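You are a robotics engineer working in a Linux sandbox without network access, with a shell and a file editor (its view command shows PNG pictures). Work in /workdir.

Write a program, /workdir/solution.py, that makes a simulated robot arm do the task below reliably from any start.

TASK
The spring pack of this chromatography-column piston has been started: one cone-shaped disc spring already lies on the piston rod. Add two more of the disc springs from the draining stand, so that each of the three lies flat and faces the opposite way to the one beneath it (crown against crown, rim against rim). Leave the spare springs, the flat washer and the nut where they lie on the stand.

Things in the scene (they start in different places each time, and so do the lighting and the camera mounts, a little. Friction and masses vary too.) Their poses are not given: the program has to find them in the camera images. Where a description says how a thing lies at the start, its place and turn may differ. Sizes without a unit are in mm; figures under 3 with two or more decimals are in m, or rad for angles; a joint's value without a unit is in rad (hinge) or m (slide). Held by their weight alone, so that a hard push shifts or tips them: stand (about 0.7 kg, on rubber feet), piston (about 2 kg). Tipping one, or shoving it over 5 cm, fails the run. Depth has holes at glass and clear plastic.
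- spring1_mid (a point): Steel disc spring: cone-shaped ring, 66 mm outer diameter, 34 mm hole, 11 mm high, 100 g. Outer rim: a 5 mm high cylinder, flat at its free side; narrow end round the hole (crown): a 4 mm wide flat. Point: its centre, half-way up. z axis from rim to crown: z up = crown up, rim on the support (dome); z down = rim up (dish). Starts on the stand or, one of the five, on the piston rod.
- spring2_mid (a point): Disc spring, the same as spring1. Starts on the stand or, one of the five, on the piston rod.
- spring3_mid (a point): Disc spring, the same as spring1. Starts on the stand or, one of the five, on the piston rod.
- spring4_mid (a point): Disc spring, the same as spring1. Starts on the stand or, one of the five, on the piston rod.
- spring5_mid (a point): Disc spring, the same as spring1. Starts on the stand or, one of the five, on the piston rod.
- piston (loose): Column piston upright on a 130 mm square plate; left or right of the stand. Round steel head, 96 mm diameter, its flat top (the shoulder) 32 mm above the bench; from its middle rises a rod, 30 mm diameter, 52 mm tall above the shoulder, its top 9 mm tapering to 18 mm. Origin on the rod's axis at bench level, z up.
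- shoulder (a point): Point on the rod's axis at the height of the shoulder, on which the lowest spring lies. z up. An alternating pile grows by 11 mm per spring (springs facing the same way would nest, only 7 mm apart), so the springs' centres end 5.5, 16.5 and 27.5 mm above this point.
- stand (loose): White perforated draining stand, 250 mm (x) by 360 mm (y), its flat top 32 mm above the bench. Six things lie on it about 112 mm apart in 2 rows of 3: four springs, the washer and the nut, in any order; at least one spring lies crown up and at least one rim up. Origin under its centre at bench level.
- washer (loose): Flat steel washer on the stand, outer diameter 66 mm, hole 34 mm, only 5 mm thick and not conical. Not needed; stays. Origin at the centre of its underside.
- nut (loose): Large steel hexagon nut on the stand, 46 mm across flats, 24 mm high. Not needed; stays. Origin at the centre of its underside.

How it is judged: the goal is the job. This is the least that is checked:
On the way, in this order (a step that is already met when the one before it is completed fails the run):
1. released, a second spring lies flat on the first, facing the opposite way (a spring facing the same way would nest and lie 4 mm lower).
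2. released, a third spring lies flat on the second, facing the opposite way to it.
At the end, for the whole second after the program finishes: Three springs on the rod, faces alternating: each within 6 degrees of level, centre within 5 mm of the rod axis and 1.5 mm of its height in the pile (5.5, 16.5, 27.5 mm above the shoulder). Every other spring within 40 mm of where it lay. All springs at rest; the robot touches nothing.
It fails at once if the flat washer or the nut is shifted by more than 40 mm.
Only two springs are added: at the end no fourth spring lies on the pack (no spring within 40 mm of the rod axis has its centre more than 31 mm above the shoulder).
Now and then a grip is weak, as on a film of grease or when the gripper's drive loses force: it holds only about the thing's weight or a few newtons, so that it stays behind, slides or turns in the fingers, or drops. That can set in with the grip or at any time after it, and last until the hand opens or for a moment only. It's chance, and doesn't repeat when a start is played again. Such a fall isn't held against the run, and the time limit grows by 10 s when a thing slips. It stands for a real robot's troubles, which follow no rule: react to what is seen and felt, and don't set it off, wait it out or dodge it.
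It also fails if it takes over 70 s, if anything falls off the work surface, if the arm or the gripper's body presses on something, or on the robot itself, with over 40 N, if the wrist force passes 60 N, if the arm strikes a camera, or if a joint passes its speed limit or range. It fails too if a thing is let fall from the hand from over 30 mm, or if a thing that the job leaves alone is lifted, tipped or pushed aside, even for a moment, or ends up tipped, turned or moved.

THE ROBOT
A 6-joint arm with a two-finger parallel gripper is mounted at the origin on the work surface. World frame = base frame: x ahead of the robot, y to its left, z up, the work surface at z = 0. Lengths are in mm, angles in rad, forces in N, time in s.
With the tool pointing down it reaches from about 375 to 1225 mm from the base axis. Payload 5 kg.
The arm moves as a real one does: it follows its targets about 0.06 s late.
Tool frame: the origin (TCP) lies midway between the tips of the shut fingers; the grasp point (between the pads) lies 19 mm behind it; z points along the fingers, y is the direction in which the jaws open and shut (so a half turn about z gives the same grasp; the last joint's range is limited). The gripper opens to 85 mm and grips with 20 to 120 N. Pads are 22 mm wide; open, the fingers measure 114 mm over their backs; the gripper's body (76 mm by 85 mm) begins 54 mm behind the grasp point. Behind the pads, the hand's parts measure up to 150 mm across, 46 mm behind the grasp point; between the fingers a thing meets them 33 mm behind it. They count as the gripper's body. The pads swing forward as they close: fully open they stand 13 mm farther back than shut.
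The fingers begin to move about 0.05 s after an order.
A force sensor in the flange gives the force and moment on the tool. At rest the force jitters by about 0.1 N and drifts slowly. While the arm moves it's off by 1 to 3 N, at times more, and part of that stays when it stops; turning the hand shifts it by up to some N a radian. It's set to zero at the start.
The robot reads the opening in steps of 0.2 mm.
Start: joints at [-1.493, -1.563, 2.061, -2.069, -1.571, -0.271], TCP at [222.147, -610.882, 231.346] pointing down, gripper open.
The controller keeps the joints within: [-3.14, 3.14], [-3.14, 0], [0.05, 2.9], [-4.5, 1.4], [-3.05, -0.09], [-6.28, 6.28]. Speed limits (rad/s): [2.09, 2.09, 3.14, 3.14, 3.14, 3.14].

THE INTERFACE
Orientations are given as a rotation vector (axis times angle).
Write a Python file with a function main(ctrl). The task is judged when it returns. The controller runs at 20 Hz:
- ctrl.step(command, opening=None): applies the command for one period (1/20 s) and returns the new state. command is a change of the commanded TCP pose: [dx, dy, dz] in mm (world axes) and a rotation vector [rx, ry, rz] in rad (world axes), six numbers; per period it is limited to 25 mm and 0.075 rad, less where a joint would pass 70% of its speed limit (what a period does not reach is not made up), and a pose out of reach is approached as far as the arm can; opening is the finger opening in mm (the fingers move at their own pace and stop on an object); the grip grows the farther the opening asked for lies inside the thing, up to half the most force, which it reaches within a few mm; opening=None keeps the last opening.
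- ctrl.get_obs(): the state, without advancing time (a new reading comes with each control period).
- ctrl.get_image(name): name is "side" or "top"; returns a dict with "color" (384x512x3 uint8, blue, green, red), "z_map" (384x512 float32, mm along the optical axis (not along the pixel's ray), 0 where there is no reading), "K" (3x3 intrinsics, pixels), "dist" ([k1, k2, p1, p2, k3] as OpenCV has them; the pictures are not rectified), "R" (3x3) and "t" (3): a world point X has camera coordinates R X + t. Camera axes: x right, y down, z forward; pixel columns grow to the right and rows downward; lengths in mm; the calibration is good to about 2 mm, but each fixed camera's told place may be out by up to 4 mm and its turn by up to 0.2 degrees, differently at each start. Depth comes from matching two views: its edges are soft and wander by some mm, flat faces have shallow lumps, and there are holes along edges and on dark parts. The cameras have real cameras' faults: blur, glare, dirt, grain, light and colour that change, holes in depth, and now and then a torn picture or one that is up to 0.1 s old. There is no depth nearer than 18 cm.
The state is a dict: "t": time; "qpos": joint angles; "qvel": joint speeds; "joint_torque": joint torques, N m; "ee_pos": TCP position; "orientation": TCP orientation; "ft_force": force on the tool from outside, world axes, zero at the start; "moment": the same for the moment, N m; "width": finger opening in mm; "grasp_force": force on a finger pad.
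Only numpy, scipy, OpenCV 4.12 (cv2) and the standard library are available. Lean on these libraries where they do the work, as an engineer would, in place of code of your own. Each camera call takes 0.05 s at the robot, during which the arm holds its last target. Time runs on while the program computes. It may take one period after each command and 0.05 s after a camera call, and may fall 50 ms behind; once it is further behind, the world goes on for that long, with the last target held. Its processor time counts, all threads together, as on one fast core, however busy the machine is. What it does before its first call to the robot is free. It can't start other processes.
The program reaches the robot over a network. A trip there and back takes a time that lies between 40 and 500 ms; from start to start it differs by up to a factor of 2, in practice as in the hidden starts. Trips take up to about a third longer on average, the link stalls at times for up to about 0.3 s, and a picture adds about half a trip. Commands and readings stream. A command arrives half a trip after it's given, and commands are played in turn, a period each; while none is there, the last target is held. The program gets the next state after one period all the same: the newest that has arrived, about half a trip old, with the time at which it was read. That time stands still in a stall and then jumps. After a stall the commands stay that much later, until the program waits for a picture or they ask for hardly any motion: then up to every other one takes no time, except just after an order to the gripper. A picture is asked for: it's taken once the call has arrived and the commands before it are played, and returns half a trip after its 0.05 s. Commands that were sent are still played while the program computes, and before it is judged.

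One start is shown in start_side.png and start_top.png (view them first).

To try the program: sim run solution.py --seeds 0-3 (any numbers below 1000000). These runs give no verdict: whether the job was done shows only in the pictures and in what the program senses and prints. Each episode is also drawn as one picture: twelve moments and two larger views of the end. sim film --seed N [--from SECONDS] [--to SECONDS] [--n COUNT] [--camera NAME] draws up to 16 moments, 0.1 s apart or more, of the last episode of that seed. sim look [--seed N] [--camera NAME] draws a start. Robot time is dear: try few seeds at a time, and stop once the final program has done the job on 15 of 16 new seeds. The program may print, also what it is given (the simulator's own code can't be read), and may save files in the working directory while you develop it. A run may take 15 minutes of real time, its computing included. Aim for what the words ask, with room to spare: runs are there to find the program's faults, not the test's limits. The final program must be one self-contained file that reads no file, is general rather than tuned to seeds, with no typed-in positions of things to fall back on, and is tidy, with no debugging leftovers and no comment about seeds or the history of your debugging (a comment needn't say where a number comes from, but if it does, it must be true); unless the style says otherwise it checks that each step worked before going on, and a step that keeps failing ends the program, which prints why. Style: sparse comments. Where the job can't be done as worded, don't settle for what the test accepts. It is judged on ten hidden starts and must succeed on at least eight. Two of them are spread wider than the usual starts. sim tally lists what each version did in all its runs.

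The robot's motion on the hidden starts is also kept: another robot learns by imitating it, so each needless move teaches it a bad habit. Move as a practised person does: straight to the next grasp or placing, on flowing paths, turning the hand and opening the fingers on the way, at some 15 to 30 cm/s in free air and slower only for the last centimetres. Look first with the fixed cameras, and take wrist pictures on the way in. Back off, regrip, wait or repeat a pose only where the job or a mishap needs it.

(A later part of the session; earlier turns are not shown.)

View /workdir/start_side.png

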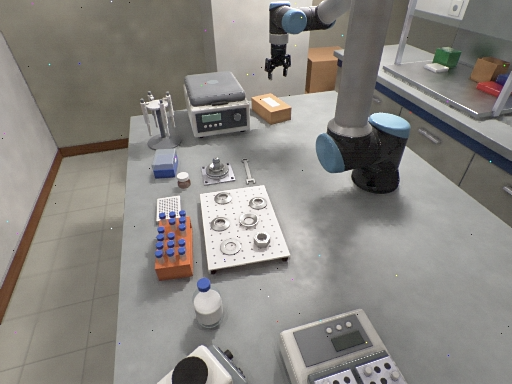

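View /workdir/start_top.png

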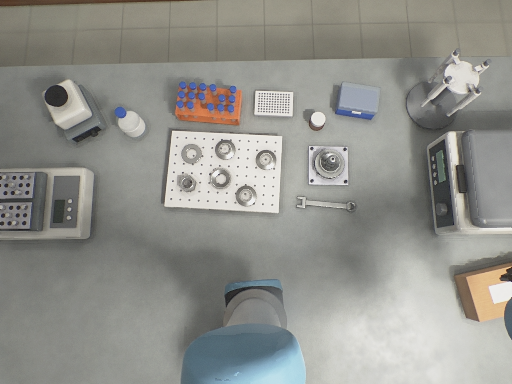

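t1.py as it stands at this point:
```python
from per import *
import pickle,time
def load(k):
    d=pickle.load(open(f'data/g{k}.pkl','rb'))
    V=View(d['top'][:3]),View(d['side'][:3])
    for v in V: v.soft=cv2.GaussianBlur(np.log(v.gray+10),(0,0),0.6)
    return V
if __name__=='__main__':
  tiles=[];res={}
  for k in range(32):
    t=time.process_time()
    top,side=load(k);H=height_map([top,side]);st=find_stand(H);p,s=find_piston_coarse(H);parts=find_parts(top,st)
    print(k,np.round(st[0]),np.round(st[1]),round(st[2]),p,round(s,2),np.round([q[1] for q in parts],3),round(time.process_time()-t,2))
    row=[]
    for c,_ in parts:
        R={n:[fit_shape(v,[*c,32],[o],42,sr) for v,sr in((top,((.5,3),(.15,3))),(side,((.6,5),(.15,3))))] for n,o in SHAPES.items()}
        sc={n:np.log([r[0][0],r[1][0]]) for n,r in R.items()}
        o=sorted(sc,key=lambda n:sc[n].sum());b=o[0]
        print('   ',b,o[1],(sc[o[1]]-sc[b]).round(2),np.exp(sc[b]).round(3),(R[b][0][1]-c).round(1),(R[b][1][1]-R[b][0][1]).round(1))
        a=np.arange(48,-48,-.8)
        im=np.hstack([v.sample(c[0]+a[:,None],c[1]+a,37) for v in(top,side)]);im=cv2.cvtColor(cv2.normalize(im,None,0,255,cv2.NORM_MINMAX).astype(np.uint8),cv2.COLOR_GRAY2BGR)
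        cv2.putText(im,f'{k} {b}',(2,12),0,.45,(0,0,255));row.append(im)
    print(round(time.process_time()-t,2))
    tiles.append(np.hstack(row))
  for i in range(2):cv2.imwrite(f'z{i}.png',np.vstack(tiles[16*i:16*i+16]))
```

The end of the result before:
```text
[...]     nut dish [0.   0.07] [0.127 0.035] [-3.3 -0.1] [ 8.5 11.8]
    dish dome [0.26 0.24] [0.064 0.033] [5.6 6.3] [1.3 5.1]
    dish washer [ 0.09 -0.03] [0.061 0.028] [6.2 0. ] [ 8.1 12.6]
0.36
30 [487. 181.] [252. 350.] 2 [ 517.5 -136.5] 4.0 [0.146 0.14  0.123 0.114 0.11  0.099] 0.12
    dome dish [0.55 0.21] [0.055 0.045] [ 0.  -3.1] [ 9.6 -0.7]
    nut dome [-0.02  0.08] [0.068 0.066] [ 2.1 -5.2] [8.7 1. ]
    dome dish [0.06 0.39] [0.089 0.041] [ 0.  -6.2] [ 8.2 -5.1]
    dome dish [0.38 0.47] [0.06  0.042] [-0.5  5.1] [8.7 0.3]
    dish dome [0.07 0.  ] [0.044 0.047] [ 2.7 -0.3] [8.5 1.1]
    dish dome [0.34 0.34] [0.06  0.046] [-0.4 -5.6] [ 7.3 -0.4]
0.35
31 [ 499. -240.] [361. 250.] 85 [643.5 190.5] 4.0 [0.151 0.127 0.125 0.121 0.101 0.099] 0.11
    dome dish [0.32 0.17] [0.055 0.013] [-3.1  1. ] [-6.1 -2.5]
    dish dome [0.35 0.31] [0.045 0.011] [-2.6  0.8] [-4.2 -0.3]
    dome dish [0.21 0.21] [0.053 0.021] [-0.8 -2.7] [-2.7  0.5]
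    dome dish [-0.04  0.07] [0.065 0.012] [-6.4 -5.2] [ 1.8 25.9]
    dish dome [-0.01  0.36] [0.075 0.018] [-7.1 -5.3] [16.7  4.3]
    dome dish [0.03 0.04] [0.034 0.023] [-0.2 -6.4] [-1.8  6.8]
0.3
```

```bash
cd /workdir; cat >> per.py <<'E'

def ring_score(view, z, signed=True):
    g = np.log(view.sample(GX, GY, z).clip(0) + 10)
    gx, gy = np.gradient(g)
    size = np.hypot(gx, gy) + 0.03
    gx, gy = gx / size, gy / size
    r = radii(40)
    ux = (np.arange(len(r))[:, None] - len(r) // 2) * CELL / np.maximum(r, 1)
    uy = ux.T
    score = 0
    for radius, weight in ((33, 1.0), (16.5, -0.4)):
        k = np.exp(-0.5 * ((r - radius) / 1.5) ** 2)
        k *= weight / k.sum()
        score = score + cv2.filter2D(gx, -1, k * ux) + cv2.filter2D(gy, -1, k * uy)
    return score

def find_parts(view, stand):
    score = np.where(in_rect(stand, GX, GY, -15), ring_score(view, STAND_TOP + 6), -1)
    return peaks(score, 6, 62)
E
cat > t2.py <<'E'
from t1 import *
tiles=[];res={}
for k in range(32):
    top,side=load(k);H=height_map([top,side]);st=find_stand(H);p,s=find_piston_coarse(H);parts=find_parts(top,st)
    print(k)
    row=[]
    for c,s in parts:
        R={n:[fit_shape(v,[*c,32],[o],42,sr) for v,sr in((top,((.5,3),(.15,3))),(side,((.6,5),(.15,3))))] for n,o in SHAPES.items()}
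        sc={n:np.log([r[0][0],r[1][0]]) for n,r in R.items()}
        o=sorted(sc,key=lambda n:sc[n].sum()-.25*(n=='washer'));b=o[0]
        rr=np.hypot(GX-c[0],GY-c[1]);h=np.nanmean(H[(rr>12)&(rr<30)])
        a=np.linspace(0,6.28,40)[:,None];r=np.array([22,25,28.]);cc=R[b][0][1]
        g=np.log(top.sample(cc[0]+r*np.cos(a),cc[1]+r*np.sin(a),37)).mean(1)
        print('   %-6s %-6s s%.2f h%.1f sd%.3f'%(b,o[1],s,h,g.std()),(sc[o[1]]-sc[b]).round(2),'W',(sc['washer']-np.minimum(sc['dome'],sc['dish'])).round(2),(R[b][0][1]-c).round(1),(R[b][1][1]-R[b][0][1]).round(1)) if k<12 else 0
        res.setdefault(k,[]).append((b,s,h,g.std(),*(sc['dome']-sc['dish']),*(sc['washer']-np.minimum(sc['dome'],sc['dish']))))
        a=np.arange(48,-48,-.8)
        im=np.hstack([v.sample(c[0]+a[:,None],c[1]+a,37) for v in(top,side)]);im=cv2.cvtColor(cv2.normalize(im,None,0,255,cv2.NORM_MINMAX).astype(np.uint8),cv2.COLOR_GRAY2BGR)
        cv2.putText(im,f'{k} {b}',(2,12),0,.45,(0,0,255));row.append(im)
    tiles.append(np.hstack(row))
for i in range(2):cv2.imwrite(f'z{i}.png',np.vstack(tiles[16*i:16*i+16]))
pickle.dump(res,open('res.pkl','wb'))
E
OMP_NUM_THREADS=1 python3 t2.py
```

View /workdir/z0.png

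View /workdir/z1.png

```text
0
   washer dome   s0.88 h35.9 sd0.027 [-0.09  0.02] W [ 0.09 -0.02] [2.7 0. ] [-3.9  2.5]
   dome   dish   s0.63 h39.0 sd0.219 [0.22 0.18] W [0.57 0.62] [-1.   3.1] [-1.1  0.8]
   dish   dome   s0.63 h37.1 sd0.094 [-0.07  0.51] W [0.31 0.6 ] [ 0.9 -2.7] [-6.5  9.1]
   nut    dome   s0.62 h41.7 sd0.102 [ 0.09 -0.05] W [0.14 0.31] [-3.2  6.1] [-1.5  1.6]
   dome   dish   s0.60 h37.9 sd0.204 [0.22 0.28] W [0.68 0.66] [-2.   3.1] [-1.9  0.9]
   dome   dish   s0.47 h38.7 sd0.208 [0.07 0.12] W [0.73 0.46] [ 4.9 -1.6] [-1.6  2.2]
1
   washer dome   s0.97 h35.4 sd0.020 [ 0.01 -0.05] W [-0.01  0.05] [ 0.  -1.1] [-1.   7.3]
   dish   dome   s0.79 h37.2 sd0.381 [0.39 0.59] W [0.8  0.79] [1.6 3.7] [-1.2  5.7]
   dish   dome   s0.78 h37.9 sd0.280 [0.46 0.83] W [0.77 0.92] [1.1 3.7] [-0.6  5.6]
   dome   dish   s0.73 h39.1 sd0.279 [0.38 0.24] W [0.7  0.74] [2.  4.3] [-0.6  4.1]
   nut    dish   s0.62 h41.7 sd0.166 [-0.06  0.09] W [0.23 0.38] [6.1 3.2] [0.4 4.6]
   dome   dish   s0.62 h37.9 sd0.339 [0.36 0.35] W [0.82 0.71] [0.5 0.6] [-0.4  5.5]
2
   dish   dome   s0.84 h37.4 sd0.306 [0.41 0.37] W [0.8  0.66] [-6.3 -3.7] [2.6 0.8]
   washer dome   s0.81 h35.9 sd0.060 [-0.25  0.03] W [ 0.25 -0.03] [ 2.8 -0.2] [3.4 0.7]
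   dome   dish   s0.70 h39.2 sd0.355 [0.29 0.13] W [0.76 0.64] [3.1 0.9] [ 2.4 -0.4]
   dome   dish   s0.65 h38.9 sd0.359 [0.33 0.3 ] W [0.75 0.65] [3.1 2.1] [ 1.8 -0. ]
   dome   dish   s0.58 h37.8 sd0.148 [0.11 0.2 ] W [0.31 0.74] [-5.6 -1.7] [ 3.4 -1. ]
   nut    dish   s0.39 h42.7 sd0.071 [0.18 0.12] W [0.27 0.23] [ 3.7 -3.3] [3.8 2.4]
3
   dish   dome   s0.79 h38.8 sd0.258 [0.29 0.41] W [0.67 0.65] [-6.2  0.6] [4.  1.5]
   dome   dish   s0.72 h38.1 sd0.282 [0.38 0.11] W [0.85 0.7 ] [ 2.  -3.4] [3.8 0.3]
   dome   dish   s0.71 h38.3 sd0.286 [0.48 0.25] W [0.82 0.82] [ 3.3 -1.8] [3.3 0.8]
   dish   washer s0.69 h35.3 sd0.051 [0.24 0.07] W [0.24 0.07] [ 0.5 -0. ] [5.6 5. ]
   dome   dish   s0.60 h40.4 sd0.268 [ 0.43 -0.02] W [0.75 0.63] [-4.3  3.9] [4.6 1.8]
   dome   washer s0.54 h43.3 sd0.104 [0.15 0.2 ] W [0.15 0.2 ] [0.3 6.1] [ -6.  -20.9]
4
   dome   dish   s0.70 h38.6 sd0.303 [0.21 0.21] W [0.55 0.42] [0.9 3.6] [3.2 4.7]
   dish   dome   s0.65 h38.4 sd0.231 [0.24 0.43] W [0.48 0.53] [1.7 5.2] [1.  1.5]
   dome   dish   s0.63 h38.2 sd0.257 [0.07 0.24] W [0.42 0.4 ] [2.2 0.3] [2.4 4.2]
   dome   dish   s0.62 h39.2 sd0.306 [0.29 0.06] W [0.64 0.38] [-2.9  4.7] [3.5 5.8]
   washer dome   s0.57 h36.0 sd0.076 [-0.26  0.05] W [ 0.26 -0.05] [1.5 3.1] [1.2 1.9]
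   nut    dish   s0.47 h42.5 sd0.333 [-0.1   0.17] W [0.34 0.32] [-3.7 -4.5] [ 8.1 16. ]
5
   washer dome   s1.07 h35.3 sd0.036 [-0.09  0.05] W [ 0.09 -0.04] [0.1 0.5] [ 2.6 -0.1]
   dish   dome   s0.90 h37.8 sd0.306 [0.35 0.45] W [0.68 0.81] [-2.4  3.5] [ 2.6 -0. ]
   dish   dome   s0.86 h38.3 sd0.292 [0.28 0.26] W [0.53 0.76] [-0.4  6.3] [2.4 1.3]
   dome   dish   s0.78 h40.1 sd0.298 [0.27 0.3 ] W [0.55 0.69] [ 1.  -1.3] [2.9 0.1]
   dome   dish   s0.77 h39.0 sd0.316 [0.4  0.23] W [0.67 0.43] [ 2.6 -0.3] [ 0.9 -0.7]
   dome   nut    s0.59 h43.4 sd0.146 [0.17 0.2 ] W [0.29 0.36] [5.7 5.6] [ -6.5 -20.5]
6
   dome   dish   s0.90 h38.5 sd0.194 [0.34 0.22] W [0.59 0.74] [2.9 0.8] [5.  2.8]
   dish   dome   s0.73 h38.3 sd0.236 [0.41 0.51] W [0.72 0.78] [5.9 0.7] [5.2 2.2]
   dish   dome   s0.71 h38.5 sd0.306 [0.31 0.78] W [0.58 0.87] [2.5 2.3] [6.2 2.4]
   dome   dish   s0.68 h37.9 sd0.273 [0.24 0.17] W [0.63 0.69] [3.7 1.9] [7.1 2.2]
   dome   nut    s0.58 h42.5 sd0.224 [-0.01  0.1 ] W [0.35 0.39] [-5.9 -4.7] [ 13.4 -12. ]
   washer dish   s0.39 h34.6 sd0.088 [-0.14  0.03] W [0.14 0.03] [3. 4.] [12.4  9.4]
7
   washer dome   s0.91 h35.7 sd0.023 [-0.07  0.26] W [ 0.07 -0.17] [0.5 0. ] [0.6 0.3]
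   dish   dome   s0.85 h38.3 sd0.346 [0.32 0.34] W [0.68 0.57] [-6.5 -0.2] [-0.7 -0.2]
   dish   dome   s0.72 h37.5 sd0.311 [0.38 0.35] W [0.69 0.64] [-6.4  0.5] [-0.5  0.3]
   dome   dish   s0.62 h38.5 sd0.328 [0.33 0.32] W [0.85 0.75] [3.2 3.4] [1.1 0.4]
   dome   dish   s0.57 h38.2 sd0.329 [0.46 0.29] W [0.74 0.83] [-6.2 -0.2] [-0.3  1.1]
   dish   dome   s0.43 h42.5 sd0.073 [0.07 0.03] W [0.19 0.34] [5.7 5.3] [1.1 5.6]
8
   dome   washer s0.73 h36.1 sd0.038 [0.14 0.19] W [0.14 0.19] [-1.2 -0.1] [8.5 0.9]
   dish   dome   s0.69 h37.7 sd0.200 [0.46 0.45] W [0.82 0.78] [-5.9 -0.8] [ 4.7 -5.2]
   dome   dish   s0.53 h38.2 sd0.129 [0.28 0.25] W [0.66 0.63] [3.3 1.9] [ 6.2 -4. ]
   dome   dish   s0.51 h38.2 sd0.125 [0.16 0.29] W [0.53 0.75] [4.5 2.7] [ 6.  -4.7]
   dish   dome   s0.49 h36.9 sd0.160 [0.18 0.37] W [0.48 0.61] [-4.1 -6.8] [ 5.  -4.6]
   dome   dish   s0.28 h38.6 sd0.182 [-0.03  0.05] W [0.39 0.49] [ 0.7 -2.8] [ 8.  -7.6]
9
   dish   dome   s0.69 h38.1 sd0.316 [0.38 0.35] W [0.54 0.56] [-2.6 -6.4] [-1.2 -0.5]
   dome   dish   s0.64 h38.3 sd0.324 [0.31 0.6 ] W [0.75 0.7 ] [2.7 2.9] [-1.3  0.3]
   dome   dish   s0.59 h38.6 sd0.330 [0.31 0.22] W [0.64 0.51] [-3.6 -3.3] [-2.  -0.2]
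   dome   dish   s0.54 h39.4 sd0.346 [0.27 0.45] W [0.76 0.59] [4.2 3.4] [-2.  -0.2]
   washer dish   s0.39 h34.5 sd0.066 [-0.08 -0.13] W [0.08 0.13] [ 3.5 -3.6] [ 4.3 -8.5]
   nut    dome   s0.39 h43.4 sd0.103 [-0.09  0.41] W [0.15 0.26] [-4.5 -6.4] [-0.7 -1.1]
10
   washer dome   s0.91 h35.2 sd0.020 [-0.07 -0.01] W [0.07 0.01] [0.  0.5] [0.2 4.6]
   dish   dome   s0.71 h37.4 sd0.223 [0.38 0.32] W [0.59 0.6 ] [-2.5  6.5] [2.6 5.6]
   dome   dish   s0.62 h37.8 sd0.221 [0.41 0.04] W [0.85 0.54] [ 5.1 -0.4] [0.2 5. ]
   dome   dish   s0.56 h38.1 sd0.211 [0.36 0.21] W [0.69 0.49] [ 2.9 -0.6] [-0.1  3.5]
   dome   dish   s0.55 h37.1 sd0.218 [0.35 0.2 ] W [0.67 0.62] [ 2.7 -2.8] [1.2 3. ]
   dome   dish   s0.50 h43.9 sd0.108 [ 0.06 -0.  ] W [0.27 0.32] [-0.9  6.3] [ -8.7 -17.6]
11
   washer dome   s1.04 h35.6 sd0.022 [-0.07  0.16] W [ 0.07 -0.16] [2.1 0.1] [-0.4  6.8]
   dish   dome   s0.86 h37.8 sd0.374 [0.44 0.65] W [0.77 0.69] [-1.7  3.1] [0.6 6.5]
   dish   dome   s0.81 h37.9 sd0.390 [0.35 0.25] W [0.82 0.58] [-3.2 -0.7] [-1.3  6.2]
   dome   dish   s0.76 h38.8 sd0.373 [0.46 0.17] W [0.75 0.6 ] [-2.9  3.6] [2.3 8.3]
   dome   dish   s0.69 h37.3 sd0.374 [0.32 0.15] W [0.76 0.55] [4.3 1.4] [0.4 7.5]
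   dome   nut    s0.63 h41.2 sd0.185 [0.08 0.01] W [0.27 0.36] [-3.3 -0.2] [1.7 2. ]
12
13
14
15
16
17
18
19
20
21
22
23
24
25
26
27
28
29
30
31
```

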